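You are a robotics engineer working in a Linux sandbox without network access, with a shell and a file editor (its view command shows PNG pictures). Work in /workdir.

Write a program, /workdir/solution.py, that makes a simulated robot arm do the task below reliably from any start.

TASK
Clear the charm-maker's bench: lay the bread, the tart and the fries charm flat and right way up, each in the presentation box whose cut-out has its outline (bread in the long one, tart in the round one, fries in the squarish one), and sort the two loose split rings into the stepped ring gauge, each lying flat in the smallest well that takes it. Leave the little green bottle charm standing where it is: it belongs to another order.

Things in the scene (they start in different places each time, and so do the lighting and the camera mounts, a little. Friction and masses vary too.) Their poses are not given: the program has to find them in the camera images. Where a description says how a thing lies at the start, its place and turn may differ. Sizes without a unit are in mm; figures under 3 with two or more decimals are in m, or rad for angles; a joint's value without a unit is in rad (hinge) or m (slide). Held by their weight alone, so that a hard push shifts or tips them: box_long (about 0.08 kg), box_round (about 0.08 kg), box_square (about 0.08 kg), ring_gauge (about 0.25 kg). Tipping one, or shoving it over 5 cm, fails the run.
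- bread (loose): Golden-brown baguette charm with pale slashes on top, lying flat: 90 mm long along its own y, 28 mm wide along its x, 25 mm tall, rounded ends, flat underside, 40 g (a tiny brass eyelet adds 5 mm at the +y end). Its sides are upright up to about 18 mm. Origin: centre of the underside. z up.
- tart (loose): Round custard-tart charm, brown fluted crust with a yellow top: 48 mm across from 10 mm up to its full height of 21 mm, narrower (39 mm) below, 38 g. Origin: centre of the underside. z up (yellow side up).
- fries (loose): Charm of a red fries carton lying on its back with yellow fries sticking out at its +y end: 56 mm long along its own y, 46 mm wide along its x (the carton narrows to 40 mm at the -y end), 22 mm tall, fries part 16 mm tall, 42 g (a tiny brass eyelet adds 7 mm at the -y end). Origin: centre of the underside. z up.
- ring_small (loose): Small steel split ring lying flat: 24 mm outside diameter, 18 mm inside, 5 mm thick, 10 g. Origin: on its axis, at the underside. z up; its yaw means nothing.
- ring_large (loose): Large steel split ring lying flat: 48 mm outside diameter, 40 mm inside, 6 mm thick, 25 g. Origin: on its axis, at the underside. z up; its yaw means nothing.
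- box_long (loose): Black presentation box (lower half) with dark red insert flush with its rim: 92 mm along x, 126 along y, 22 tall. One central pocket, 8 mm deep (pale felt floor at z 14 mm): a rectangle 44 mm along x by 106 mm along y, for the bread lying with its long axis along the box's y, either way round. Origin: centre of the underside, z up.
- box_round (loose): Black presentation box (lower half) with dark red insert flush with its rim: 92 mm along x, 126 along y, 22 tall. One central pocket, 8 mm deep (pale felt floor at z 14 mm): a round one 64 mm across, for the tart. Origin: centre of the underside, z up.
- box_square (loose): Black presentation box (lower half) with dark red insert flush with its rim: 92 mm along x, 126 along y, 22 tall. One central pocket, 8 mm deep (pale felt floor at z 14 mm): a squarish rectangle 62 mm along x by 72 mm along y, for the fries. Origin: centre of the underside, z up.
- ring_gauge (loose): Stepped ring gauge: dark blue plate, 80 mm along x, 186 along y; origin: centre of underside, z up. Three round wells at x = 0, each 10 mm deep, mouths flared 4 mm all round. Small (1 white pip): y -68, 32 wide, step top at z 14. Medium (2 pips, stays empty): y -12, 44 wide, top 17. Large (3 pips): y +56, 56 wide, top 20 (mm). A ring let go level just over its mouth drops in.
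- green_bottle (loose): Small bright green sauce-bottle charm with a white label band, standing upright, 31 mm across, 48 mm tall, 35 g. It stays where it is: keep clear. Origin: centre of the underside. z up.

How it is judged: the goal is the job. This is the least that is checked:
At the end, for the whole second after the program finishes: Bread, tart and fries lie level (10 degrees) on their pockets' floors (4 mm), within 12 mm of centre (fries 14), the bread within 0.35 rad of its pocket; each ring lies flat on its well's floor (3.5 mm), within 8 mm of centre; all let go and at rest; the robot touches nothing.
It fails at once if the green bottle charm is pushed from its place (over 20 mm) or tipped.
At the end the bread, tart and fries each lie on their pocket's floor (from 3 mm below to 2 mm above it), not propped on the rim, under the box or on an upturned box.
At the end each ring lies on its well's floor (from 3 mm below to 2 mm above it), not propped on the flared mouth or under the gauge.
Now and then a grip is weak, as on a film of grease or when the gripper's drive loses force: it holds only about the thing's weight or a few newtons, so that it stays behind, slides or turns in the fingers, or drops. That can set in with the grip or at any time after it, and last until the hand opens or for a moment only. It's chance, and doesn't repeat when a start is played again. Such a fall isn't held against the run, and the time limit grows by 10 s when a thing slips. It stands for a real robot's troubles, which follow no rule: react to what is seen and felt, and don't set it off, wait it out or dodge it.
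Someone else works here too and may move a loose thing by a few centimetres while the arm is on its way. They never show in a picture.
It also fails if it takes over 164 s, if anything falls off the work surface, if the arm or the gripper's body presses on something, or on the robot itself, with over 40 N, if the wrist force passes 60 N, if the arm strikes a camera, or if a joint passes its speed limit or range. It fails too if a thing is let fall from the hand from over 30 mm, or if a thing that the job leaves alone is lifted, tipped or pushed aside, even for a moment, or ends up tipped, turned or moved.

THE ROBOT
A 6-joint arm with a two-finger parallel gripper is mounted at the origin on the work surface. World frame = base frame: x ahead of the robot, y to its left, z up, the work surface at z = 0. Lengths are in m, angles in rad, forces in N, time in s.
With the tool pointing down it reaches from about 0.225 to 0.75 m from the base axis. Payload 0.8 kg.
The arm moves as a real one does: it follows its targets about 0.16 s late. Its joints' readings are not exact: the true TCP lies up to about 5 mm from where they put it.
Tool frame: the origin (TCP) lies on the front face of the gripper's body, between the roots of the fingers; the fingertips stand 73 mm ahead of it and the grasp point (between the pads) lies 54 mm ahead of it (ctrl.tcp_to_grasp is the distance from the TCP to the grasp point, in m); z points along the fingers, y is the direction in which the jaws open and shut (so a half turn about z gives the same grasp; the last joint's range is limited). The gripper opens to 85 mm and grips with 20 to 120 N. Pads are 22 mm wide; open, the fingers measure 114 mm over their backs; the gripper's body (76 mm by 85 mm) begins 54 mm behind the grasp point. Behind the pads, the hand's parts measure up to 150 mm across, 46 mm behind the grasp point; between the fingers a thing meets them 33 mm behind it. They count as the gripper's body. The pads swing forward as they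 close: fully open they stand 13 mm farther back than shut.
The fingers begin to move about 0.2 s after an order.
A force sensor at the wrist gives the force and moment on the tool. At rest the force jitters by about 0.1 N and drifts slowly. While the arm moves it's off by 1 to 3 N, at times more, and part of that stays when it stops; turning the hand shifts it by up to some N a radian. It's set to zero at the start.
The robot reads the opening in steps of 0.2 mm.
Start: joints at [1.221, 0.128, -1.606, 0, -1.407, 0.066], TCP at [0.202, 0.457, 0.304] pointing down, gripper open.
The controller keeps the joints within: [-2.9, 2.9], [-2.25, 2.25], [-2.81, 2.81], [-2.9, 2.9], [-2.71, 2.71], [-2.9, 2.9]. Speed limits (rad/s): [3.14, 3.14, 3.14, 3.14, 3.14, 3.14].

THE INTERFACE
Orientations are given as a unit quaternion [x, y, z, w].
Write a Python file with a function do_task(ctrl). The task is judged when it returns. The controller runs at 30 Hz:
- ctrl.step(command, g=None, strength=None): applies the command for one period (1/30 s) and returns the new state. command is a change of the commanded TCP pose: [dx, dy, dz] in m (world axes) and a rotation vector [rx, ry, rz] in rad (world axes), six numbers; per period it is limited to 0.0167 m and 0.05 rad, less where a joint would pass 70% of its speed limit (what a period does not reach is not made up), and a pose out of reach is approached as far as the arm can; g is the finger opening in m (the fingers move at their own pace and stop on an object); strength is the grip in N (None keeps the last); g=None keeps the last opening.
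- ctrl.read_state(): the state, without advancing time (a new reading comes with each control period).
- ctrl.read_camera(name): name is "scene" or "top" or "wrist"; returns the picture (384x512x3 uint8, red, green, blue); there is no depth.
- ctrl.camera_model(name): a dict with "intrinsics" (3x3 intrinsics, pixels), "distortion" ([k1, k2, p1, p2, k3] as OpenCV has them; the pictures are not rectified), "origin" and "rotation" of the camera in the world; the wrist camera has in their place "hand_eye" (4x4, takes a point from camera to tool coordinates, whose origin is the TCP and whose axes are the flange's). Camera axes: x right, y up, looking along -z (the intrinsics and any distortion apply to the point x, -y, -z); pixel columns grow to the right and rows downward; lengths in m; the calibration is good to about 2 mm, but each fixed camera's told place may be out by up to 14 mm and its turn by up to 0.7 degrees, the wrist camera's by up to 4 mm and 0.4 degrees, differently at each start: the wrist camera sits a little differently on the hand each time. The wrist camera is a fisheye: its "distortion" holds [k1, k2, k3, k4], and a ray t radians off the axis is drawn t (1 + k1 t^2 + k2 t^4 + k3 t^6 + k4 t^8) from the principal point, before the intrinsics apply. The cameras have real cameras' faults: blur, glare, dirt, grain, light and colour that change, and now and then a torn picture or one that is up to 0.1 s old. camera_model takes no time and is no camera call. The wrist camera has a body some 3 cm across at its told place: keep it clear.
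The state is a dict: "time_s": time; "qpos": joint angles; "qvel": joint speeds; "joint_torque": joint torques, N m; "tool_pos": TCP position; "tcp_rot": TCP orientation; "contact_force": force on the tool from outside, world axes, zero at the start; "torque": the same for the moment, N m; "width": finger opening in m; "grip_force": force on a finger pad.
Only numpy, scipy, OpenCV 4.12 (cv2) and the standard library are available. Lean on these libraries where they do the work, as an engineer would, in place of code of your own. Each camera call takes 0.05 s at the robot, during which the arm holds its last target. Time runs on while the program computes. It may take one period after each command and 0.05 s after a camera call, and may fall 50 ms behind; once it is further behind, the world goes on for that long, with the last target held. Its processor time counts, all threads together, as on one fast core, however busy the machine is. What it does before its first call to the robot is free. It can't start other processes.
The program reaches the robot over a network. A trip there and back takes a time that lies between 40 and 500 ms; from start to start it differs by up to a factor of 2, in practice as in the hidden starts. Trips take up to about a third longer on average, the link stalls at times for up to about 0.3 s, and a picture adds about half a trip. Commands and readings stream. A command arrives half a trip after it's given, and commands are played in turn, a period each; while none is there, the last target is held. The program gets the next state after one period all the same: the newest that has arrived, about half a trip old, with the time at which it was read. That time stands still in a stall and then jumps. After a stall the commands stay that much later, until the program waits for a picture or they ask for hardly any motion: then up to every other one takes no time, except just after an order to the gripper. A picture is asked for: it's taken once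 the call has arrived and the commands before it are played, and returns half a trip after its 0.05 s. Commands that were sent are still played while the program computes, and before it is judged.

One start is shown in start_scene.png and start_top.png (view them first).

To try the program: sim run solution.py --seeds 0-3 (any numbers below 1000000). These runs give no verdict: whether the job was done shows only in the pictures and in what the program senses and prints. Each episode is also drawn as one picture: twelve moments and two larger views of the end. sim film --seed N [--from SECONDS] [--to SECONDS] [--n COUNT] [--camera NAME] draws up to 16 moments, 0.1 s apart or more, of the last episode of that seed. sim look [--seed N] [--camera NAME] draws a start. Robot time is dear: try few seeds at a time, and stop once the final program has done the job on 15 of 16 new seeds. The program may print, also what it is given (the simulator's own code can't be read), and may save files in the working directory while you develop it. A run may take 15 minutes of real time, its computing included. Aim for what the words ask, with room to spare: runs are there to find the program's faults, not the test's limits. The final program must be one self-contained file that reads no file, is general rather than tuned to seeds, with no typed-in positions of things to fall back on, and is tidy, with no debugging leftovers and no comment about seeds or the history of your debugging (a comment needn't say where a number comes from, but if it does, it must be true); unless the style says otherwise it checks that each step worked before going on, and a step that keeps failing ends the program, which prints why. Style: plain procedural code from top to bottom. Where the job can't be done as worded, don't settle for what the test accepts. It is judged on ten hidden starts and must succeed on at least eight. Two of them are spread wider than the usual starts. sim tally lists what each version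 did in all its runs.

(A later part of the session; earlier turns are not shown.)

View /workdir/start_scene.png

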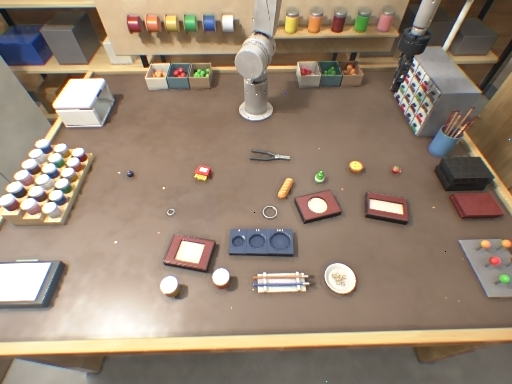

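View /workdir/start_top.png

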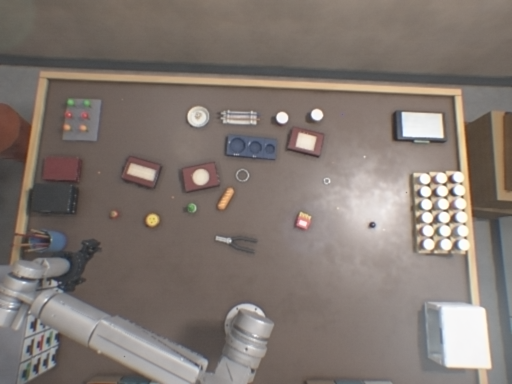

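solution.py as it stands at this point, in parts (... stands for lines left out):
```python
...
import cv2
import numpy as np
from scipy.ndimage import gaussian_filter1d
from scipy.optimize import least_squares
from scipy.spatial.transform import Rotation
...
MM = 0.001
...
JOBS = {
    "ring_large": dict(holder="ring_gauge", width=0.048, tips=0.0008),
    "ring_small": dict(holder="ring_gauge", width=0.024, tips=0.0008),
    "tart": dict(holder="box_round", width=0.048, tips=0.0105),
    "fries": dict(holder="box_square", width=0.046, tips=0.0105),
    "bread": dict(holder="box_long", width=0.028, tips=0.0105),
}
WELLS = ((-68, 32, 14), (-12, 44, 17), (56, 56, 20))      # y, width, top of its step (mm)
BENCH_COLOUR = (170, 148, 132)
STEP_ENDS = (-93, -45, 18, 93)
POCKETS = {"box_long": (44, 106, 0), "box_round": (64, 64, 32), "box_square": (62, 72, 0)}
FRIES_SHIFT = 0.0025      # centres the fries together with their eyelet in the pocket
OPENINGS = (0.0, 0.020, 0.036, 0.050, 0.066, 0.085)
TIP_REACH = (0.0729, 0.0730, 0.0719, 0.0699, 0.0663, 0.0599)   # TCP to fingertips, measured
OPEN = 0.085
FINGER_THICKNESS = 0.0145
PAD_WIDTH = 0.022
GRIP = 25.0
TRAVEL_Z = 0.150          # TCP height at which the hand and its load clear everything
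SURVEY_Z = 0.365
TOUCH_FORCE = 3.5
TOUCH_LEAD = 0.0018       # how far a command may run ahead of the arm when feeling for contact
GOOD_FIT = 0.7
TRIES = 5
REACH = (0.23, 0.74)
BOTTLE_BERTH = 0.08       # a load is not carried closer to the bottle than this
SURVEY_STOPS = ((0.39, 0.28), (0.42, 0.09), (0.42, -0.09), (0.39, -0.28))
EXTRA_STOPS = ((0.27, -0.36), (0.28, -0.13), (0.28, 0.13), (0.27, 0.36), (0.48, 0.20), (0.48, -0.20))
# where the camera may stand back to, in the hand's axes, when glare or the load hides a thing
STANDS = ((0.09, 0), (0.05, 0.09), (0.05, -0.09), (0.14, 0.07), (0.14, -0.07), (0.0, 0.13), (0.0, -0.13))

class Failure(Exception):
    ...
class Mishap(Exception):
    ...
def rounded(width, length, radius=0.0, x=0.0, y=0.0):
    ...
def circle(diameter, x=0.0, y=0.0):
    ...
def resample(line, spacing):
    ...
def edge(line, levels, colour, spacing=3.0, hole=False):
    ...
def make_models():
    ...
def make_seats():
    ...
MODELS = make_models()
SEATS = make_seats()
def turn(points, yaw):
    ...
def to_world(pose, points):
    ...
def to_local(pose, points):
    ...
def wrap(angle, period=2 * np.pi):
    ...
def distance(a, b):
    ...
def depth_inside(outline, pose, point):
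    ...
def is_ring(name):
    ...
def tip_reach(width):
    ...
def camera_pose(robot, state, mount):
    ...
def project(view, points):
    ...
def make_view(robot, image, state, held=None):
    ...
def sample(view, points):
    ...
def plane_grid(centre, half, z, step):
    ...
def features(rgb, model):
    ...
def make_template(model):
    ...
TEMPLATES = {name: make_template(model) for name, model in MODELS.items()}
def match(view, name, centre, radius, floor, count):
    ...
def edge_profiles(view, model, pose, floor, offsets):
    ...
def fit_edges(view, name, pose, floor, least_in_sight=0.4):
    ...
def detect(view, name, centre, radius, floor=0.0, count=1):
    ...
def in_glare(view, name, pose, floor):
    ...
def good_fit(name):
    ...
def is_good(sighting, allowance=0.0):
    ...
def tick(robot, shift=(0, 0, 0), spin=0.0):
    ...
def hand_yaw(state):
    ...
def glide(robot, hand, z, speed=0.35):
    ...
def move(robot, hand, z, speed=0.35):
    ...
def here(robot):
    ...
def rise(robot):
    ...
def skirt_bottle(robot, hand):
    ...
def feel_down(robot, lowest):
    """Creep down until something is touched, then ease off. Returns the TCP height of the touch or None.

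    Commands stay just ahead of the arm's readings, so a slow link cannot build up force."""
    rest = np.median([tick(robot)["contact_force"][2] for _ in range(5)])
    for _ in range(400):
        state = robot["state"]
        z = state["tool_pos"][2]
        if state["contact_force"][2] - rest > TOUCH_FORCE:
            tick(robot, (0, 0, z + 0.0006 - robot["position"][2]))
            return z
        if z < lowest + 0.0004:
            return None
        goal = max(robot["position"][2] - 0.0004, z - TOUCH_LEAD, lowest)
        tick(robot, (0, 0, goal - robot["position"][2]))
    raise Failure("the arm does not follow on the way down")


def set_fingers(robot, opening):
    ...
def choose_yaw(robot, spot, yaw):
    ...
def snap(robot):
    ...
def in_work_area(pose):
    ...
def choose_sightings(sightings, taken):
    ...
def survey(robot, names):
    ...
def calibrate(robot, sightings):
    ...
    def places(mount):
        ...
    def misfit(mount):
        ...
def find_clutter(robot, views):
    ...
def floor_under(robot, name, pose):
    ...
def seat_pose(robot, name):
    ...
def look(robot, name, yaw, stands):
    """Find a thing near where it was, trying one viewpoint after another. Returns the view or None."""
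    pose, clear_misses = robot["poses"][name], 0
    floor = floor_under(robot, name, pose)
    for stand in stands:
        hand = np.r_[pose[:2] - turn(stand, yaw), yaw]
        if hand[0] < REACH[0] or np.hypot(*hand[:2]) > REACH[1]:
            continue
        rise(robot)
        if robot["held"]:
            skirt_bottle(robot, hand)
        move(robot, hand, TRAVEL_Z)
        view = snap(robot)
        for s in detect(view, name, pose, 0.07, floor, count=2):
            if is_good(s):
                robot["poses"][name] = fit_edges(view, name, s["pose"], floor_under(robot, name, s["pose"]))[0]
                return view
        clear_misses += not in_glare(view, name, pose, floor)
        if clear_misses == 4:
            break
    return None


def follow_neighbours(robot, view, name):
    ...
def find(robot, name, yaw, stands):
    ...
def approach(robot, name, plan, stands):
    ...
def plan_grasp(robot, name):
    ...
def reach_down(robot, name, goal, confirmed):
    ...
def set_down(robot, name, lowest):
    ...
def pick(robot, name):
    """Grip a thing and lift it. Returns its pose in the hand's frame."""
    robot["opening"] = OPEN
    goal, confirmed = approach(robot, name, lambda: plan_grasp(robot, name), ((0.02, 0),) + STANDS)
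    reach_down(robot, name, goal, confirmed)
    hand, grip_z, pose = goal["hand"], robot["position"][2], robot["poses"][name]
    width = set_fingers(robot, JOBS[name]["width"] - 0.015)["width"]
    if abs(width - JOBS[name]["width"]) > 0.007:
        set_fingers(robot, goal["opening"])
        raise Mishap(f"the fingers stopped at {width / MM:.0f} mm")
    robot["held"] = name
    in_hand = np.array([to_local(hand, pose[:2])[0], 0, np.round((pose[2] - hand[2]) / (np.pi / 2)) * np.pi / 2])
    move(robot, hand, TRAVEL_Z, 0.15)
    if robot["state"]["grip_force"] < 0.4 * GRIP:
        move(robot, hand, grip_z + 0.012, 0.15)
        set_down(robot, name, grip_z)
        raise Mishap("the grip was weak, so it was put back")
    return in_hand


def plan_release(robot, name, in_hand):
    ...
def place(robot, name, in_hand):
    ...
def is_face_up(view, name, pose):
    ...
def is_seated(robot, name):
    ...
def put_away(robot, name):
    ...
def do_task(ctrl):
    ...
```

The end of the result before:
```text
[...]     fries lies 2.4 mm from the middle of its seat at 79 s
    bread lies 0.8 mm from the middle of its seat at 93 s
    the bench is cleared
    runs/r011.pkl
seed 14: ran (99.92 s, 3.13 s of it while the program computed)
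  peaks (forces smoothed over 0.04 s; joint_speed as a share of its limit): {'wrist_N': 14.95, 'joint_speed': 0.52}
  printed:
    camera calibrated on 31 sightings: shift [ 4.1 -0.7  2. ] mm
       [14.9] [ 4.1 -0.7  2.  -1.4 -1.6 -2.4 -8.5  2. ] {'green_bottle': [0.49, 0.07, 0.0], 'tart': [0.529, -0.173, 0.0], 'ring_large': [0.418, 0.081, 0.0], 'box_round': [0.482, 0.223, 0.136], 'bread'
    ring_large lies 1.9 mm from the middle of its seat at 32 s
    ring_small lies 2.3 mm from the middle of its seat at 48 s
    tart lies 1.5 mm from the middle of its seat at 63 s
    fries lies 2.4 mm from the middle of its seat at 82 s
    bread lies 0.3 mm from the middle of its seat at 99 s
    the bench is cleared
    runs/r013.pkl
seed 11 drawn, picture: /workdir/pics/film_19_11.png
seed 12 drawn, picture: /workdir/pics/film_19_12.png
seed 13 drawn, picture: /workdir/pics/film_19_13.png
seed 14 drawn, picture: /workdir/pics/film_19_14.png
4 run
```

```bash
cd /workdir; python3 - <<'E'
s=open('solution.py').read()
def rep(a,b):
    global s
    assert s.count(a)==1,(s.count(a),a); s=s.replace(a,b)
rep("if hand[0] < REACH[0] or np.hypot(*hand[:2]) > REACH[1]:","if hand[0] < 0.15 or not REACH[0] < np.hypot(*hand[:2]) < REACH[1]:")
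rep("REACH = (0.23, 0.74)","REACH = (0.25, 0.74)")
rep("range(400)","range(600)"); rep("range(45)","range(60)")
rep('''    if abs(width - JOBS[name]["width"]) > 0.007:''','''    if not -(0.006 if is_ring(name) else 0.003) < width - JOBS[name]["width"] < 0.005:''')
open('solution.py','w').write(s)
E
cat solution.py; awk 'length>120{print FILENAME": "FNR}' solution.py; python3 -m pyflakes solution.py
```

```text
"""Clear the charm-maker's bench: three charms into their boxes, two rings into the gauge.

Everything is found with the wrist camera: a template search in a picture rectified onto
the bench gives a rough pose, and a fit of the thing's edges makes it exact. The camera's
mount is calibrated from the first pictures; heights are found by touch.
A pose is (x, y, yaw). Shapes are written in mm, everything else is in m and rad.
"""
import cv2
import numpy as np
from scipy.ndimage import gaussian_filter1d
from scipy.optimize import least_squares
from scipy.spatial.transform import Rotation

cv2.setNumThreads(1)
MM = 0.001

# ---------------------------------------------------------------- the job and the hand

# thing: its holder, the width it is gripped across, and the fingertips' height over its underside
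JOBS = {
    "ring_large": dict(holder="ring_gauge", width=0.048, tips=0.0008),
    "ring_small": dict(holder="ring_gauge", width=0.024, tips=0.0008),
    "tart": dict(holder="box_round", width=0.048, tips=0.0105),
    "fries": dict(holder="box_square", width=0.046, tips=0.0105),
    "bread": dict(holder="box_long", width=0.028, tips=0.0105),
}
WELLS = ((-68, 32, 14), (-12, 44, 17), (56, 56, 20))      # y, width, top of its step (mm)
BENCH_COLOUR = (170, 148, 132)
STEP_ENDS = (-93, -45, 18, 93)
POCKETS = {"box_long": (44, 106, 0), "box_round": (64, 64, 32), "box_square": (62, 72, 0)}
FRIES_SHIFT = 0.0025      # centres the fries together with their eyelet in the pocket

OPENINGS = (0.0, 0.020, 0.036, 0.050, 0.066, 0.085)
TIP_REACH = (0.0729, 0.0730, 0.0719, 0.0699, 0.0663, 0.0599)   # TCP to fingertips, measured
OPEN = 0.085
FINGER_THICKNESS = 0.0145
PAD_WIDTH = 0.022
GRIP = 25.0
TRAVEL_Z = 0.150          # TCP height at which the hand and its load clear everything
SURVEY_Z = 0.365
TOUCH_FORCE = 3.5
TOUCH_LEAD = 0.0018       # how far a command may run ahead of the arm when feeling for contact
GOOD_FIT = 0.7
TRIES = 5
REACH = (0.25, 0.74)
BOTTLE_BERTH = 0.08       # a load is not carried closer to the bottle than this
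SURVEY_STOPS = ((0.39, 0.28), (0.42, 0.09), (0.42, -0.09), (0.39, -0.28))
EXTRA_STOPS = ((0.27, -0.36), (0.28, -0.13), (0.28, 0.13), (0.27, 0.36), (0.48, 0.20), (0.48, -0.20))
# where the camera may stand back to, in the hand's axes, when glare or the load hides a thing
STANDS = ((0.09, 0), (0.05, 0.09), (0.05, -0.09), (0.14, 0.07), (0.14, -0.07), (0.0, 0.13), (0.0, -0.13))


class Failure(Exception):
    """A step keeps failing, so the job ends."""


class Mishap(Exception):
    """One try at a thing went wrong, and another may follow."""


# ---------------------------------------------------------------- shapes

def rounded(width, length, radius=0.0, x=0.0, y=0.0):
    """Closed anticlockwise outline of a rectangle with rounded corners."""
    points = []
    for quarter, (sx, sy) in enumerate(((1, 1), (-1, 1), (-1, -1), (1, -1))):
        a = (quarter + np.linspace(0, 1, 13)) * np.pi / 2
        points += list(zip(x + sx * (width / 2 - radius) + radius * np.cos(a),
                           y + sy * (length / 2 - radius) + radius * np.sin(a)))
    return np.array(points + points[:1])


def circle(diameter, x=0.0, y=0.0):
    return rounded(diameter, diameter, diameter / 2, x, y)


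def resample(line, spacing):
    """Evenly spaced points along a line, with their outward normals."""
    line = np.asarray(line, float)
    run = np.r_[0, np.cumsum(np.linalg.norm(np.diff(line, axis=0), axis=1))]
    count = max(int(run[-1] / spacing), 2)
    at = (np.arange(count) + 0.5) * run[-1] / count
    before, points, after = (np.c_[np.interp(at + d, run, line[:, 0]), np.interp(at + d, run, line[:, 1])]
                             for d in (-0.4, 0, 0.4))
    tangent = (after - before) / np.linalg.norm(after - before, axis=1, keepdims=True)
    return points, tangent[:, ::-1] * (1, -1)


def edge(line, levels, colour, spacing=3.0, hole=False):
    """An edge inside which the RGB mix `colour` is higher than outside.

    `levels` are the (height, inset) slices that can form it, depending on the viewpoint."""
    points, normals = resample(line, spacing)
    slices = np.array([np.c_[points - inset * normals, np.full(len(points), z)] for z, inset in levels])
    return dict(slices=slices * MM, normals=normals, colour=np.array(colour, float), hole=hole)


def make_models():
    """Per thing: its outline and height, the period of its yaw, its top view (plane, paint and the
    RGB mixes compared) and its edges. Colour differences are used because glare hardly alters them."""
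    warm, red, blue, green, bright = (1.1, 0, -0.8), (1, -1, 0), (-1, 0, 1), (-0.5, 1, -0.5), (0.2, 0.5, 0.3)
    dim, yellow = np.multiply(bright, 0.4), (0, 1, -1)
    white, models = (250, 245, 235), {}
    for name, pocket in POCKETS.items():
        models[name] = dict(
            outline=rounded(92, 126), height=22, plane=22, period=np.pi, mixes=[red, dim],
            paint=[(rounded(92, 126), (65, 60, 60)), (rounded(87, 121), (165, 85, 90)), (rounded(*pocket), white)],
            edges=[edge(rounded(87, 121), [(22, 0)], red, 6),
                   edge(rounded(*pocket), [(14, 0), (22, 0)], (-0.6, 0.85, 0), hole=True)])

    edges = []
    for i, (y, width, top) in enumerate(WELLS):
        low, high = STEP_ENDS[i:i + 2]
        sides = [[(40, low), (40, high)], [(-40, high), (-40, low)]]
        sides += [[(-40, low), (40, low)]] * (i == 0) + [[(40, high), (-40, high)]] * (i == 2)
        edges += [edge(side, [(0, 0), (top, 0)], blue, 5) for side in sides]
        for pip in range(i + 1):
            edges.append(edge(circle(4.6, -36, y + 7 * (pip - i / 2)), [(top, 0)], bright, 2.3))
    models["ring_gauge"] = dict(outline=rounded(80, 186), height=20, plane=17, period=np.pi, mixes=[blue],
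                                paint=[(rounded(80, 186), (80, 100, 140))], edges=edges)

    loaf = rounded(28, 90, 14)
    models["bread"] = dict(outline=loaf, height=25, plane=14, period=np.pi, mixes=[yellow],
                           paint=[(loaf, (250, 180, 100))],
                           edges=[edge(loaf, [(0, 0.2), (12, 0.2), (17, 1.3), (21, 4.1)], warm)])
    models["tart"] = dict(outline=circle(48), height=21, plane=17, period=0, mixes=[yellow],
                          paint=[(circle(48), (255, 220, 120))],
                          edges=[edge(circle(47), [(0, 4), (10, 0), (20, 0)], warm)])
    side = [(20, -28), (20, -16), (21.5, -16), (21.5, -4), (23, -4), (23, 8)]
    carton = [(-x, y) for x, y in side[::-1]] + side
    sticks, label = [(21, 8), (21, 25), (-21, 25), (-21, 8)], rounded(27, 17, y=-12)
    models["fries"] = dict(outline=rounded(46, 56), height=22, plane=19, period=2 * np.pi, mixes=[red, yellow],
                           good_fit=0.55,
                           paint=[(sticks, (240, 215, 120)), (carton, (245, 100, 100)), (label, white)],
                           edges=[edge(carton, [(0, 0), (22, 0)], red),
                                  edge([(20, 8), (-20, 8)], [(17, 0), (22, 0)], red),
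                                  edge(sticks[:2], [(2, 0), (16, 0)], warm),
                                  edge(sticks[2:], [(2, 0), (16, 0)], warm),
                                  edge(label, [(22, 0)], (-1, 1, 0))])
    for name, outer, inner, top in (("ring_small", 24, 18, 5), ("ring_large", 48, 40, 6)):
        models[name] = dict(
            outline=circle(outer), height=top, plane=top, period=0, mixes=[bright, red],
            paint=[(circle(outer + 3), (135, 115, 100)), (circle(outer), (235, 225, 220)),
                   (circle(inner), (135, 115, 100)), (circle(inner - 3), BENCH_COLOUR)],
            edges=[edge(circle(outer), [(top - 0.5, 0)], bright, outer / 10),
                   edge(circle(inner), [(top - 0.5, 0)], np.negative(bright), outer / 10)])
    models["green_bottle"] = dict(outline=circle(31), height=48, plane=28, period=0, mixes=[green],
                                  paint=[(circle(26), (90, 200, 80))],
                                  edges=[edge(circle(27), [(24, 0)], green)])
    return models


def make_seats():
    """Per thing: the centre, outline, floor and rim of its pocket or well, in its holder's frame."""
    seats = {name: dict(centre=np.zeros(2), outline=rounded(*POCKETS[job["holder"]]), floor=0.014, rim=0.022)
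             for name, job in JOBS.items() if job["holder"] in POCKETS}
    for name, (y, width, top) in (("ring_small", WELLS[0]), ("ring_large", WELLS[2])):
        seats[name] = dict(centre=np.array([0, y * MM]), outline=circle(width, y=y),
                           floor=(top - 10) * MM, rim=top * MM)
    return seats


MODELS = make_models()
SEATS = make_seats()


def turn(points, yaw):
    """Plane points turned about the origin."""
    c, s = np.cos(yaw), np.sin(yaw)
    return np.asarray(points) @ np.array([[c, s], [-s, c]])


def to_world(pose, points):
    return turn(points, pose[2]) + pose[:2]


def to_local(pose, points):
    return turn(np.asarray(points) - pose[:2], -pose[2])


def wrap(angle, period=2 * np.pi):
    return (angle + period / 2) % period - period / 2


def distance(a, b):
    return float(np.hypot(a[0] - b[0], a[1] - b[1]))


def depth_inside(outline, pose, point):
    """How far a world point lies inside an outline at `pose`; negative outside."""
    return cv2.pointPolygonTest(outline.astype(np.float32), tuple(to_local(pose, point[:2]) / MM), True) * MM


def is_ring(name):
    return JOBS[name]["holder"] == "ring_gauge"


def tip_reach(width):
    """How far the fingertips stand ahead of the TCP at this opening."""
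    return float(np.interp(width, OPENINGS, TIP_REACH))


# ---------------------------------------------------------------- camera geometry

def camera_pose(robot, state, mount):
    """Camera position and axes (x right, y down, z ahead) in the world.

    `mount` holds the corrections: the camera's shift and turn on the hand, and the hand's
    lean along and across the arm."""
    hand_eye, tool = robot["camera"]["hand_eye"], Rotation.from_quat(state["tcp_rot"])
    tips = np.array([0, 0, TIP_REACH[0]])
    bearing = np.arctan2(state["tool_pos"][1], state["tool_pos"][0])
    leaning = Rotation.from_rotvec([*turn(mount[6:], bearing), 0]) * tool
    origin = state["tool_pos"] + tool.apply(tips) + leaning.apply(hand_eye[:3, 3] + mount[:3] - tips)
    return origin, (leaning * Rotation.from_rotvec(mount[3:6])).as_matrix() @ hand_eye[:3, :3] * (1, -1, -1)


def project(view, points):
    """Pixels of world points."""
    rays = ((points - view["origin"]) @ view["axes"]).reshape(-1, 1, 3)
    flat = rays[..., :2] / np.maximum(rays[..., 2:], 0.01)
    pixels = cv2.fisheye.distortPoints(flat, view["intrinsics"], view["distortion"])
    return pixels.reshape(points.shape[:-1] + (2,)).astype(np.float32)


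def make_view(robot, image, state, held=None):
    """A picture with its geometry and a mask of what the hand and its load leave free."""
    origin, axes = camera_pose(robot, state, robot["mount"])
    view = dict(image=image.astype(np.float32), state=state, origin=origin, axes=axes,
                intrinsics=robot["camera"]["intrinsics"], distortion=robot["camera"]["distortion"])
    half, tip = state["width"] / 2, tip_reach(state["width"])
    slabs = ((0.013, half - 0.002, tip + 0.002), (0.013, half + 0.010, tip + 0.002),
             (0.013, half - 0.002, tip - 0.040), (0.013, half + 0.030, tip - 0.035), (0.008, 0.080, 0.0))
    parts = [[(sx * x, sy * y, z) for x, y, z in slabs for sx in (-1, 1)] for sy in (-1, 1)]
    if held:
        model, underside = MODELS[held], tip + JOBS[held]["tips"]
        parts.append([(y * 1.15 * MM, x * 1.15 * MM, z) for x, y in model["outline"]
                      for z in (underside, underside - model["height"] * MM)])
    free = np.zeros(image.shape[:2], np.uint8)
    free[2:260, 2:-2] = 1
    for part in parts:
        pixels = project(view, Rotation.from_quat(state["tcp_rot"]).apply(part) + state["tool_pos"])
        cv2.fillConvexPoly(free, cv2.convexHull(pixels.astype(np.int32)), 0)
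    view["free"] = free
    return view


def sample(view, points):
    """Colours at a 2-D array of world points, and whether each point is in sight."""
    pixels = project(view, points)
    return (cv2.remap(view["image"], pixels, None, cv2.INTER_LINEAR),
            cv2.remap(view["free"], pixels, None, cv2.INTER_NEAREST) > 0)


def plane_grid(centre, half, z, step):
    """World points on a level square; columns run along x and rows along y."""
    ticks = np.arange(-half, half + step / 2, step)
    x, y = np.meshgrid(centre[0] + ticks, centre[1] + ticks)
    return np.dstack([x, y, np.full_like(x, z)])


# ---------------------------------------------------------------- finding things in a picture

def features(rgb, model):
    return rgb @ np.array(model["mixes"], np.float32).T


def make_template(model):
    """The thing's top view with a little bench around it, and the size of its cells."""
    size = np.abs(model["outline"]).max(axis=0)
    step = 1.5 if size.max() < 20 else 2.0 if size.max() < 25 else 2.5 if size.max() < 50 else 4.0
    half = np.round((size + 5) / step)
    cells = (2 * half + 1).astype(int)
    canvas = np.full((cells[1] * 8, cells[0] * 8, 3), BENCH_COLOUR, np.uint8)
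    for line, colour in model["paint"]:
        cv2.fillPoly(canvas, [np.round((np.divide(line, step) + half) * 8 + 3.5).astype(np.int32)], colour)
    canvas = cv2.resize(canvas.astype(np.float32), tuple(cells), interpolation=cv2.INTER_AREA)
    return features(cv2.GaussianBlur(canvas, (0, 0), 0.6), model), step * MM


TEMPLATES = {name: make_template(model) for name, model in MODELS.items()}


def match(view, name, centre, radius, floor, count):
    """The best `count` template matches within `radius` of `centre`: (likeness, pose)."""
    model, (template, step) = MODELS[name], TEMPLATES[name]
    reach, (rows, cols) = int(radius / step), template.shape[:2]
    half = reach + max(rows, cols) // 2
    rgb, seen = sample(view, plane_grid(centre, half * step, floor + model["plane"] * MM, step))
    if not seen.any():
        return []
    rgb[~seen] = np.median(rgb[seen][::7], axis=0)
    picture = features(rgb, model)
    picture += np.random.default_rng(0).standard_normal(picture.shape, np.float32) * 5   # flat areas must not match
    window = np.array([2 * reach + cols, 2 * reach + rows])
    outside = cv2.circle(np.ones((2 * reach + 1,) * 2, np.uint8), (reach, reach), reach, 0, -1) > 0
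    peaks = []
    for yaw in np.arange(0, model["period"] or 0.1, np.pi / 15):
        warp = cv2.getRotationMatrix2D((half, half), np.degrees(yaw), 1)
        warp[:, 2] += window // 2 - half
        turned = cv2.warpAffine(picture, warp, tuple(window), borderMode=cv2.BORDER_REPLICATE)
        scores = cv2.matchTemplate(turned, template, cv2.TM_CCOEFF_NORMED)
        scores[outside] = 0
        for _ in range(count):
            _, likeness, _, cell = cv2.minMaxLoc(scores)
            peaks.append((likeness, np.r_[to_world(np.r_[centre[:2], yaw], np.subtract(cell, reach) * step), yaw]))
< truncated lines 307-559 >
...for view in views].index(True) for s in sightings]
    names = np.array([s["name"] for s in sightings])
    heights = np.array([MODELS[name]["plane"] * MM for name in names])
    rays = np.array([(np.r_[s["pose"][:2], z] - s["view"]["origin"]) @ s["view"]["axes"]
                     for s, z in zip(sightings, heights)])
    weights = np.where(names == "green_bottle", 0.1, 1) / (0.003 * np.linalg.norm(rays, axis=1))
    expected = np.array([0.003, 0.003, 0.005] + [0.005] * 5)

    def places(mount):
        origins, axes = (np.array(a)[which] for a in zip(*(camera_pose(robot, v["state"], mount) for v in views)))
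        world = np.einsum("nij,nj->ni", axes, rays)
        return origins[:, :2] + world[:, :2] * ((heights - origins[:, 2]) / world[:, 2])[:, None]

    def misfit(mount):
        spots = places(mount)
        for name in poses:
            spots[names == name] -= np.average(spots[names == name], 0, weights[names == name] ** 2)
        return np.r_[(spots * weights[:, None]).ravel(), mount / expected]

    result = least_squares(misfit, robot["mount"], loss="soft_l1", x_scale=expected)
    robot["mount"] = result.x
    for name, pose in poses.items():
        pose[:2] = np.median(places(result.x)[names == name], axis=0)
    for view in views:
        view["origin"], view["axes"] = camera_pose(robot, view["state"], result.x)
    print(f"camera calibrated on {len(sightings)} sightings: shift {np.round(result.x[:3] / MM, 1)} mm")


def find_clutter(robot, views):
    """Points of the bench that most survey pictures show covered by something not in the job."""
    grid = plane_grid((0.45, 0.0), 0.51, 0.008, 0.003)
    odd, seen_by = np.zeros(grid.shape[:2]), np.zeros(grid.shape[:2])
    for view in views:
        view["origin"], view["axes"] = camera_pose(robot, view["state"], robot["mount"])
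        rgb, seen = sample(view, grid)
        rgb[~seen] = np.median(rgb[seen][::7], axis=0)
        bench = cv2.medianBlur(rgb.astype(np.uint8), 27).astype(np.float32)
        ratio = np.log((cv2.GaussianBlur(rgb, (0, 0), 0.8) + 10) / (bench + 10))
        seen &= (bench.min(axis=2) < 225) & (np.linalg.norm(grid - view["origin"], axis=2) < 0.54)
        odd += seen & ((np.ptp(ratio, axis=2) > 0.16) | (np.abs(ratio.mean(axis=2) + 0.04) > 0.24))
        seen_by += seen
    covered = cv2.morphologyEx((odd > 0.49 * seen_by).astype(np.uint8), cv2.MORPH_OPEN, np.ones((2, 2)))
    return np.array([point for point in grid[covered > 0][:, :2] if all(
        distance(point, pose) > 0.12 or depth_inside(MODELS[name]["outline"], pose, point) < -0.017
        for name, pose in robot["poses"].items())]).reshape(-1, 2)


# ---------------------------------------------------------------- looking closely

def floor_under(robot, name, pose):
    """Height of what a thing at `pose` lies on: its seat's floor, a holder's top or the bench."""
    if name not in JOBS:
        return 0.0
    if distance(pose, seat_pose(robot, name)) < 0.012:
        return SEATS[name]["floor"]
    for holder in {job["holder"] for job in JOBS.values()}:
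        if depth_inside(MODELS[holder]["outline"], robot["poses"][holder], pose) > 0:
            return MODELS[holder]["plane"] * MM
    return 0.0


def seat_pose(robot, name):
    holder = robot["poses"][JOBS[name]["holder"]]
    return np.r_[to_world(holder, SEATS[name]["centre"]), holder[2]]


def look(robot, name, yaw, stands):
    """Find a thing near where it was, trying one viewpoint after another. Returns the view or None."""
    pose, clear_misses = robot["poses"][name], 0
    floor = floor_under(robot, name, pose)
    for stand in stands:
        hand = np.r_[pose[:2] - turn(stand, yaw), yaw]
        if hand[0] < 0.15 or not REACH[0] < np.hypot(*hand[:2]) < REACH[1]:
            continue
        rise(robot)
        if robot["held"]:
            skirt_bottle(robot, hand)
        move(robot, hand, TRAVEL_Z)
        view = snap(robot)
        for s in detect(view, name, pose, 0.07, floor, count=2):
            if is_good(s):
                robot["poses"][name] = fit_edges(view, name, s["pose"], floor_under(robot, name, s["pose"]))[0]
                return view
        clear_misses += not in_glare(view, name, pose, floor)
        if clear_misses == 4:
            break
    return None


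def follow_neighbours(robot, view, name):
    """Update the poses of the things around one that is about to be gripped."""
    for other, pose in robot["poses"].items():
        if other != name and distance(pose, robot["poses"][name]) < 0.2:
            for s in detect(view, other, pose, 0.05, floor_under(robot, other, pose)):
                if s["score"] > 0.65:
                    robot["poses"][other] = s["pose"]


def find(robot, name, yaw, stands):
    """Measure a thing's pose from close by, searching the whole bench if it is not where it was."""
    view = look(robot, name, yaw, stands)
    if view is None:
        print(f"{name} is not where it was: searching the bench")
        survey(robot, [name])
        view = look(robot, name, choose_yaw(robot, robot["poses"][name], yaw), stands)
    if view is None:
        raise Failure(f"cannot get a clear view of {name}")
    return view


def approach(robot, name, plan, stands):
    """Bring the hand just over its goal at a thing that may have been moved meanwhile.

    `plan` gives the goal for the thing's latest pose. Returns it, and whether a last
    picture from there confirmed the pose."""
    for attempt in range(TRIES):
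        before = robot["poses"][name].copy()
        view = find(robot, name, plan()["hand"][2], stands)
        if attempt == 0 and distance(before, robot["poses"][name]) > 0.012:
            continue
        if name in JOBS:
            follow_neighbours(robot, view, name)
        goal, pose = plan(), robot["poses"][name]
        robot["opening"] = goal["opening"]
        glide(robot, goal["hand"], TRAVEL_Z)
        move(robot, goal["hand"], goal["hover"], 0.2)
        view, floor = snap(robot), floor_under(robot, name, pose)
        now, fit = fit_edges(view, name, pose, floor, least_in_sight=0.12)
        confirmed = fit >= good_fit(name) and distance(now, pose) < 0.005
        if confirmed or in_glare(view, name, pose, floor) or (attempt > 0 and distance(before, pose) < 0.003):
            return goal, confirmed
        if name in JOBS:
            rise(robot)
            robot["opening"] = OPEN
    raise Failure(f"{name} does not stay in one place")


# ---------------------------------------------------------------- picking and placing

def plan_grasp(robot, name):
    """The hand pose and opening that leave the fingers most room among the neighbours."""
    pose, job, floor = robot["poses"][name], JOBS[name], floor_under(robot, name, robot["poses"][name])
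    obstacles = [robot["clutter"]]
    for other, model in MODELS.items():
        if other != name and (floor == 0 or other == "green_bottle"):
            outline = circle(55) if other == "green_bottle" else model["outline"]    # it reaches the knuckles
            obstacles.append(to_world(robot["poses"][other], resample(outline, 3)[0] * MM))
    obstacles = np.vstack(obstacles)
    yaws = [pose[2] + np.pi / 2] if MODELS[name]["period"] else np.arange(0, np.pi, np.pi / 18)
    slides = {"bread": (0, -0.008, 0.008, -0.016, 0.016), "fries": (0.001,)}.get(name, (0,))
    options = []
    for yaw in yaws:
        for slide in slides:
            hand = np.r_[to_world(pose, (0, slide)), choose_yaw(robot, pose, yaw)]
            for gap in (0.009, 0.006, 0.003):
                extent = (PAD_WIDTH / 2, job["width"] / 2 + gap + FINGER_THICKNESS)
                beyond = np.abs(to_local(hand, obstacles)) - extent
                room = (np.linalg.norm(np.maximum(beyond, 0), axis=1) + np.minimum(beyond.max(axis=1), 0)).min()
                merit = (min(room, gap) + 0.2 * min(room, 0.02) - 0.15 * abs(slide)
                         - 0.001 * abs(hand[2] - robot["yaw"]))
                options.append(dict(merit=merit, hand=hand, opening=job["width"] + 2 * gap, room=room, floor=floor))
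    best = max(options, key=lambda option: option["merit"])
    best["hover"] = robot["bench"] + floor + 0.034 + tip_reach(best["opening"])
    return best


def reach_down(robot, name, goal, confirmed):
    """Lower the open fingers around a thing: by touch for a flat one, or where the way is in doubt."""
    job, hand, on_bench = JOBS[name], goal["hand"], goal["floor"] == 0
    reach_open, reach_shut = tip_reach(goal["opening"]), tip_reach(job["width"])
    surface = robot["bench"] + goal["floor"]
    free_way = confirmed and goal["room"] > -0.003 and on_bench
    if is_ring(name) or not on_bench:
        if free_way:
            move(robot, hand, surface + robot["bench_doubt"] + reach_open, 0.08)
        touch = feel_down(robot, surface - 0.012 + reach_open)
        if touch is None or (on_bench and touch - reach_open - surface > robot["bench_doubt"]):
            raise Mishap("the fingertips did not land where they should")
        if on_bench:
            robot["bench"], robot["bench_doubt"] = touch - reach_open, 0.004
        move(robot, hand, touch - reach_open + min(job["tips"], 0.0015) + reach_shut)
    elif free_way:
        move(robot, hand, surface + job["tips"] + reach_shut, 0.06)
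    elif feel_down(robot, surface + job["tips"] + reach_shut) is not None:
        raise Mishap("a finger landed on something")


def set_down(robot, name, lowest):
    """Lower the load until it, or the fingertips holding a ring, meet something, and let go."""
    touch = feel_down(robot, lowest)
    robot["held"], robot["dropped"] = None, False
    if touch is not None and is_ring(name):
        move(robot, here(robot), touch + 0.003)        # out of the flare, so that the fingers can open
    opening = JOBS[name]["width"] + 0.012
    for _ in range(3):
        if set_fingers(robot, opening)["width"] > opening - 0.002:
            return
        set_fingers(robot, robot["state"]["width"] - 0.002)      # wedged against a rim: ease off and rise
        move(robot, here(robot), robot["position"][2] + 0.004)
    raise Failure(f"the fingers cannot let go of {name}")


def pick(robot, name):
    """Grip a thing and lift it. Returns its pose in the hand's frame."""
    robot["opening"] = OPEN
    goal, confirmed = approach(robot, name, lambda: plan_grasp(robot, name), ((0.02, 0),) + STANDS)
    reach_down(robot, name, goal, confirmed)
    hand, grip_z, pose = goal["hand"], robot["position"][2], robot["poses"][name]
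    width = set_fingers(robot, JOBS[name]["width"] - 0.015)["width"]
    if not -(0.006 if is_ring(name) else 0.003) < width - JOBS[name]["width"] < 0.005:
        set_fingers(robot, goal["opening"])
        raise Mishap(f"the fingers stopped at {width / MM:.0f} mm")
    robot["held"] = name
    in_hand = np.array([to_local(hand, pose[:2])[0], 0, np.round((pose[2] - hand[2]) / (np.pi / 2)) * np.pi / 2])
    move(robot, hand, TRAVEL_Z, 0.15)
    if robot["state"]["grip_force"] < 0.4 * GRIP:
        move(robot, hand, grip_z + 0.012, 0.15)
        set_down(robot, name, grip_z)
        raise Mishap("the grip was weak, so it was put back")
    return in_hand


def plan_release(robot, name, in_hand):
    """The hand pose that puts the load over the middle of its seat."""
    seat = seat_pose(robot, name)
    if name == "tart":
        yaw = choose_yaw(robot, seat, robot["yaw"])
    else:
        yaw = choose_yaw(robot, seat, seat[2] + np.pi / 2)      # jaws across the holder's long side
    offset = in_hand[:2] - (turn((0, FRIES_SHIFT), in_hand[2]) if name == "fries" else 0)
    load = tip_reach(JOBS[name]["width"]) + JOBS[name]["tips"]
    return dict(hand=np.r_[seat[:2] - turn(offset, yaw), yaw], opening=robot["opening"], load=load,
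                hover=robot["bench"] + SEATS[name]["rim"] + 0.018 + load)


def place(robot, name, in_hand):
    """Carry the load to its seat and set it down there."""
    seat = SEATS[name]
    goal, confirmed = approach(robot, JOBS[name]["holder"], lambda: plan_release(robot, name, in_hand), STANDS)
    base = robot["bench"] + goal["load"]
    move(robot, goal["hand"], base + seat["rim"] + (0.005 if confirmed else 0.009), 0.05)
    robot["poses"][name] = seat_pose(robot, name)
    # A weakly held charm gives way without being felt, and the fingertips must not follow it into the pocket.
    set_down(robot, name, base + seat["floor"] - (0.0 if is_ring(name) else 0.0012))


def is_face_up(view, name, pose):
    """The tart's custard and the carton's label are far greener than their undersides."""
    spots = to_world(pose, circle(10, y=-12 if name == "fries" else 0) * MM)
    top = SEATS[name]["floor"] + MODELS[name]["height"] * MM
    red, green, _ = np.median(sample(view, np.c_[spots, np.full(len(spots), top)][None])[0][0], axis=0)
    return name not in ("tart", "fries") or green > 0.75 * red


def is_seated(robot, name):
    """Look whether a thing lies wholly inside its pocket or well."""
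    poses, holder = robot["poses"], JOBS[name]["holder"]
    robot["opening"] = OPEN
    view = find(robot, name, choose_yaw(robot, poses[name], robot["yaw"]), ((0.06, 0),) + STANDS[1:])
    pose, fit = fit_edges(view, holder, poses[holder], 0.0)
    if fit >= GOOD_FIT:
        poses[holder] = pose
    print(f"{name} lies {distance(poses[name], seat_pose(robot, name)) / MM:.1f} mm from the middle "
          f"of its seat at {robot['state']['time_s']:.0f} s")
    outline = to_world(poses[name], MODELS[name]["outline"] * MM)
    if min(depth_inside(SEATS[name]["outline"], poses[holder], point) for point in outline) < -0.0012:
        return False
    if not is_face_up(view, name, poses[name]):
        raise Failure(f"{name} lies upside down, and the program cannot turn it over")
    return True


def put_away(robot, name):
    for _ in range(TRIES):
        try:
            place(robot, name, pick(robot, name))
        except Mishap as mishap:
            print(f"{name}: {mishap}")
            robot["dropped"] = False
        rise(robot)
        if distance(robot["poses"][name], seat_pose(robot, name)) < 0.03 and is_seated(robot, name):
            return
    raise Failure(f"{name} is still not in its place after {TRIES} tries")


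def do_task(ctrl):
    state = ctrl.read_state()
    robot = dict(ctrl=ctrl, camera=ctrl.camera_model("wrist"), mount=np.zeros(8), state=state,
                 position=np.array(state["tool_pos"]), yaw=hand_yaw(state), opening=OPEN,
                 held=None, dropped=False, poses={},
                 bench=0.0, bench_doubt=0.008)      # the bench's height as the fingertips find it
    try:
        views, sightings = survey(robot, list(MODELS))
        calibrate(robot, sightings)
        robot["clutter"] = find_clutter(robot, views)
        for name in JOBS:
            put_away(robot, name)
        print("the bench is cleared")
    except Failure as reason:
        print("stopped:", reason)
    rise(robot)
```

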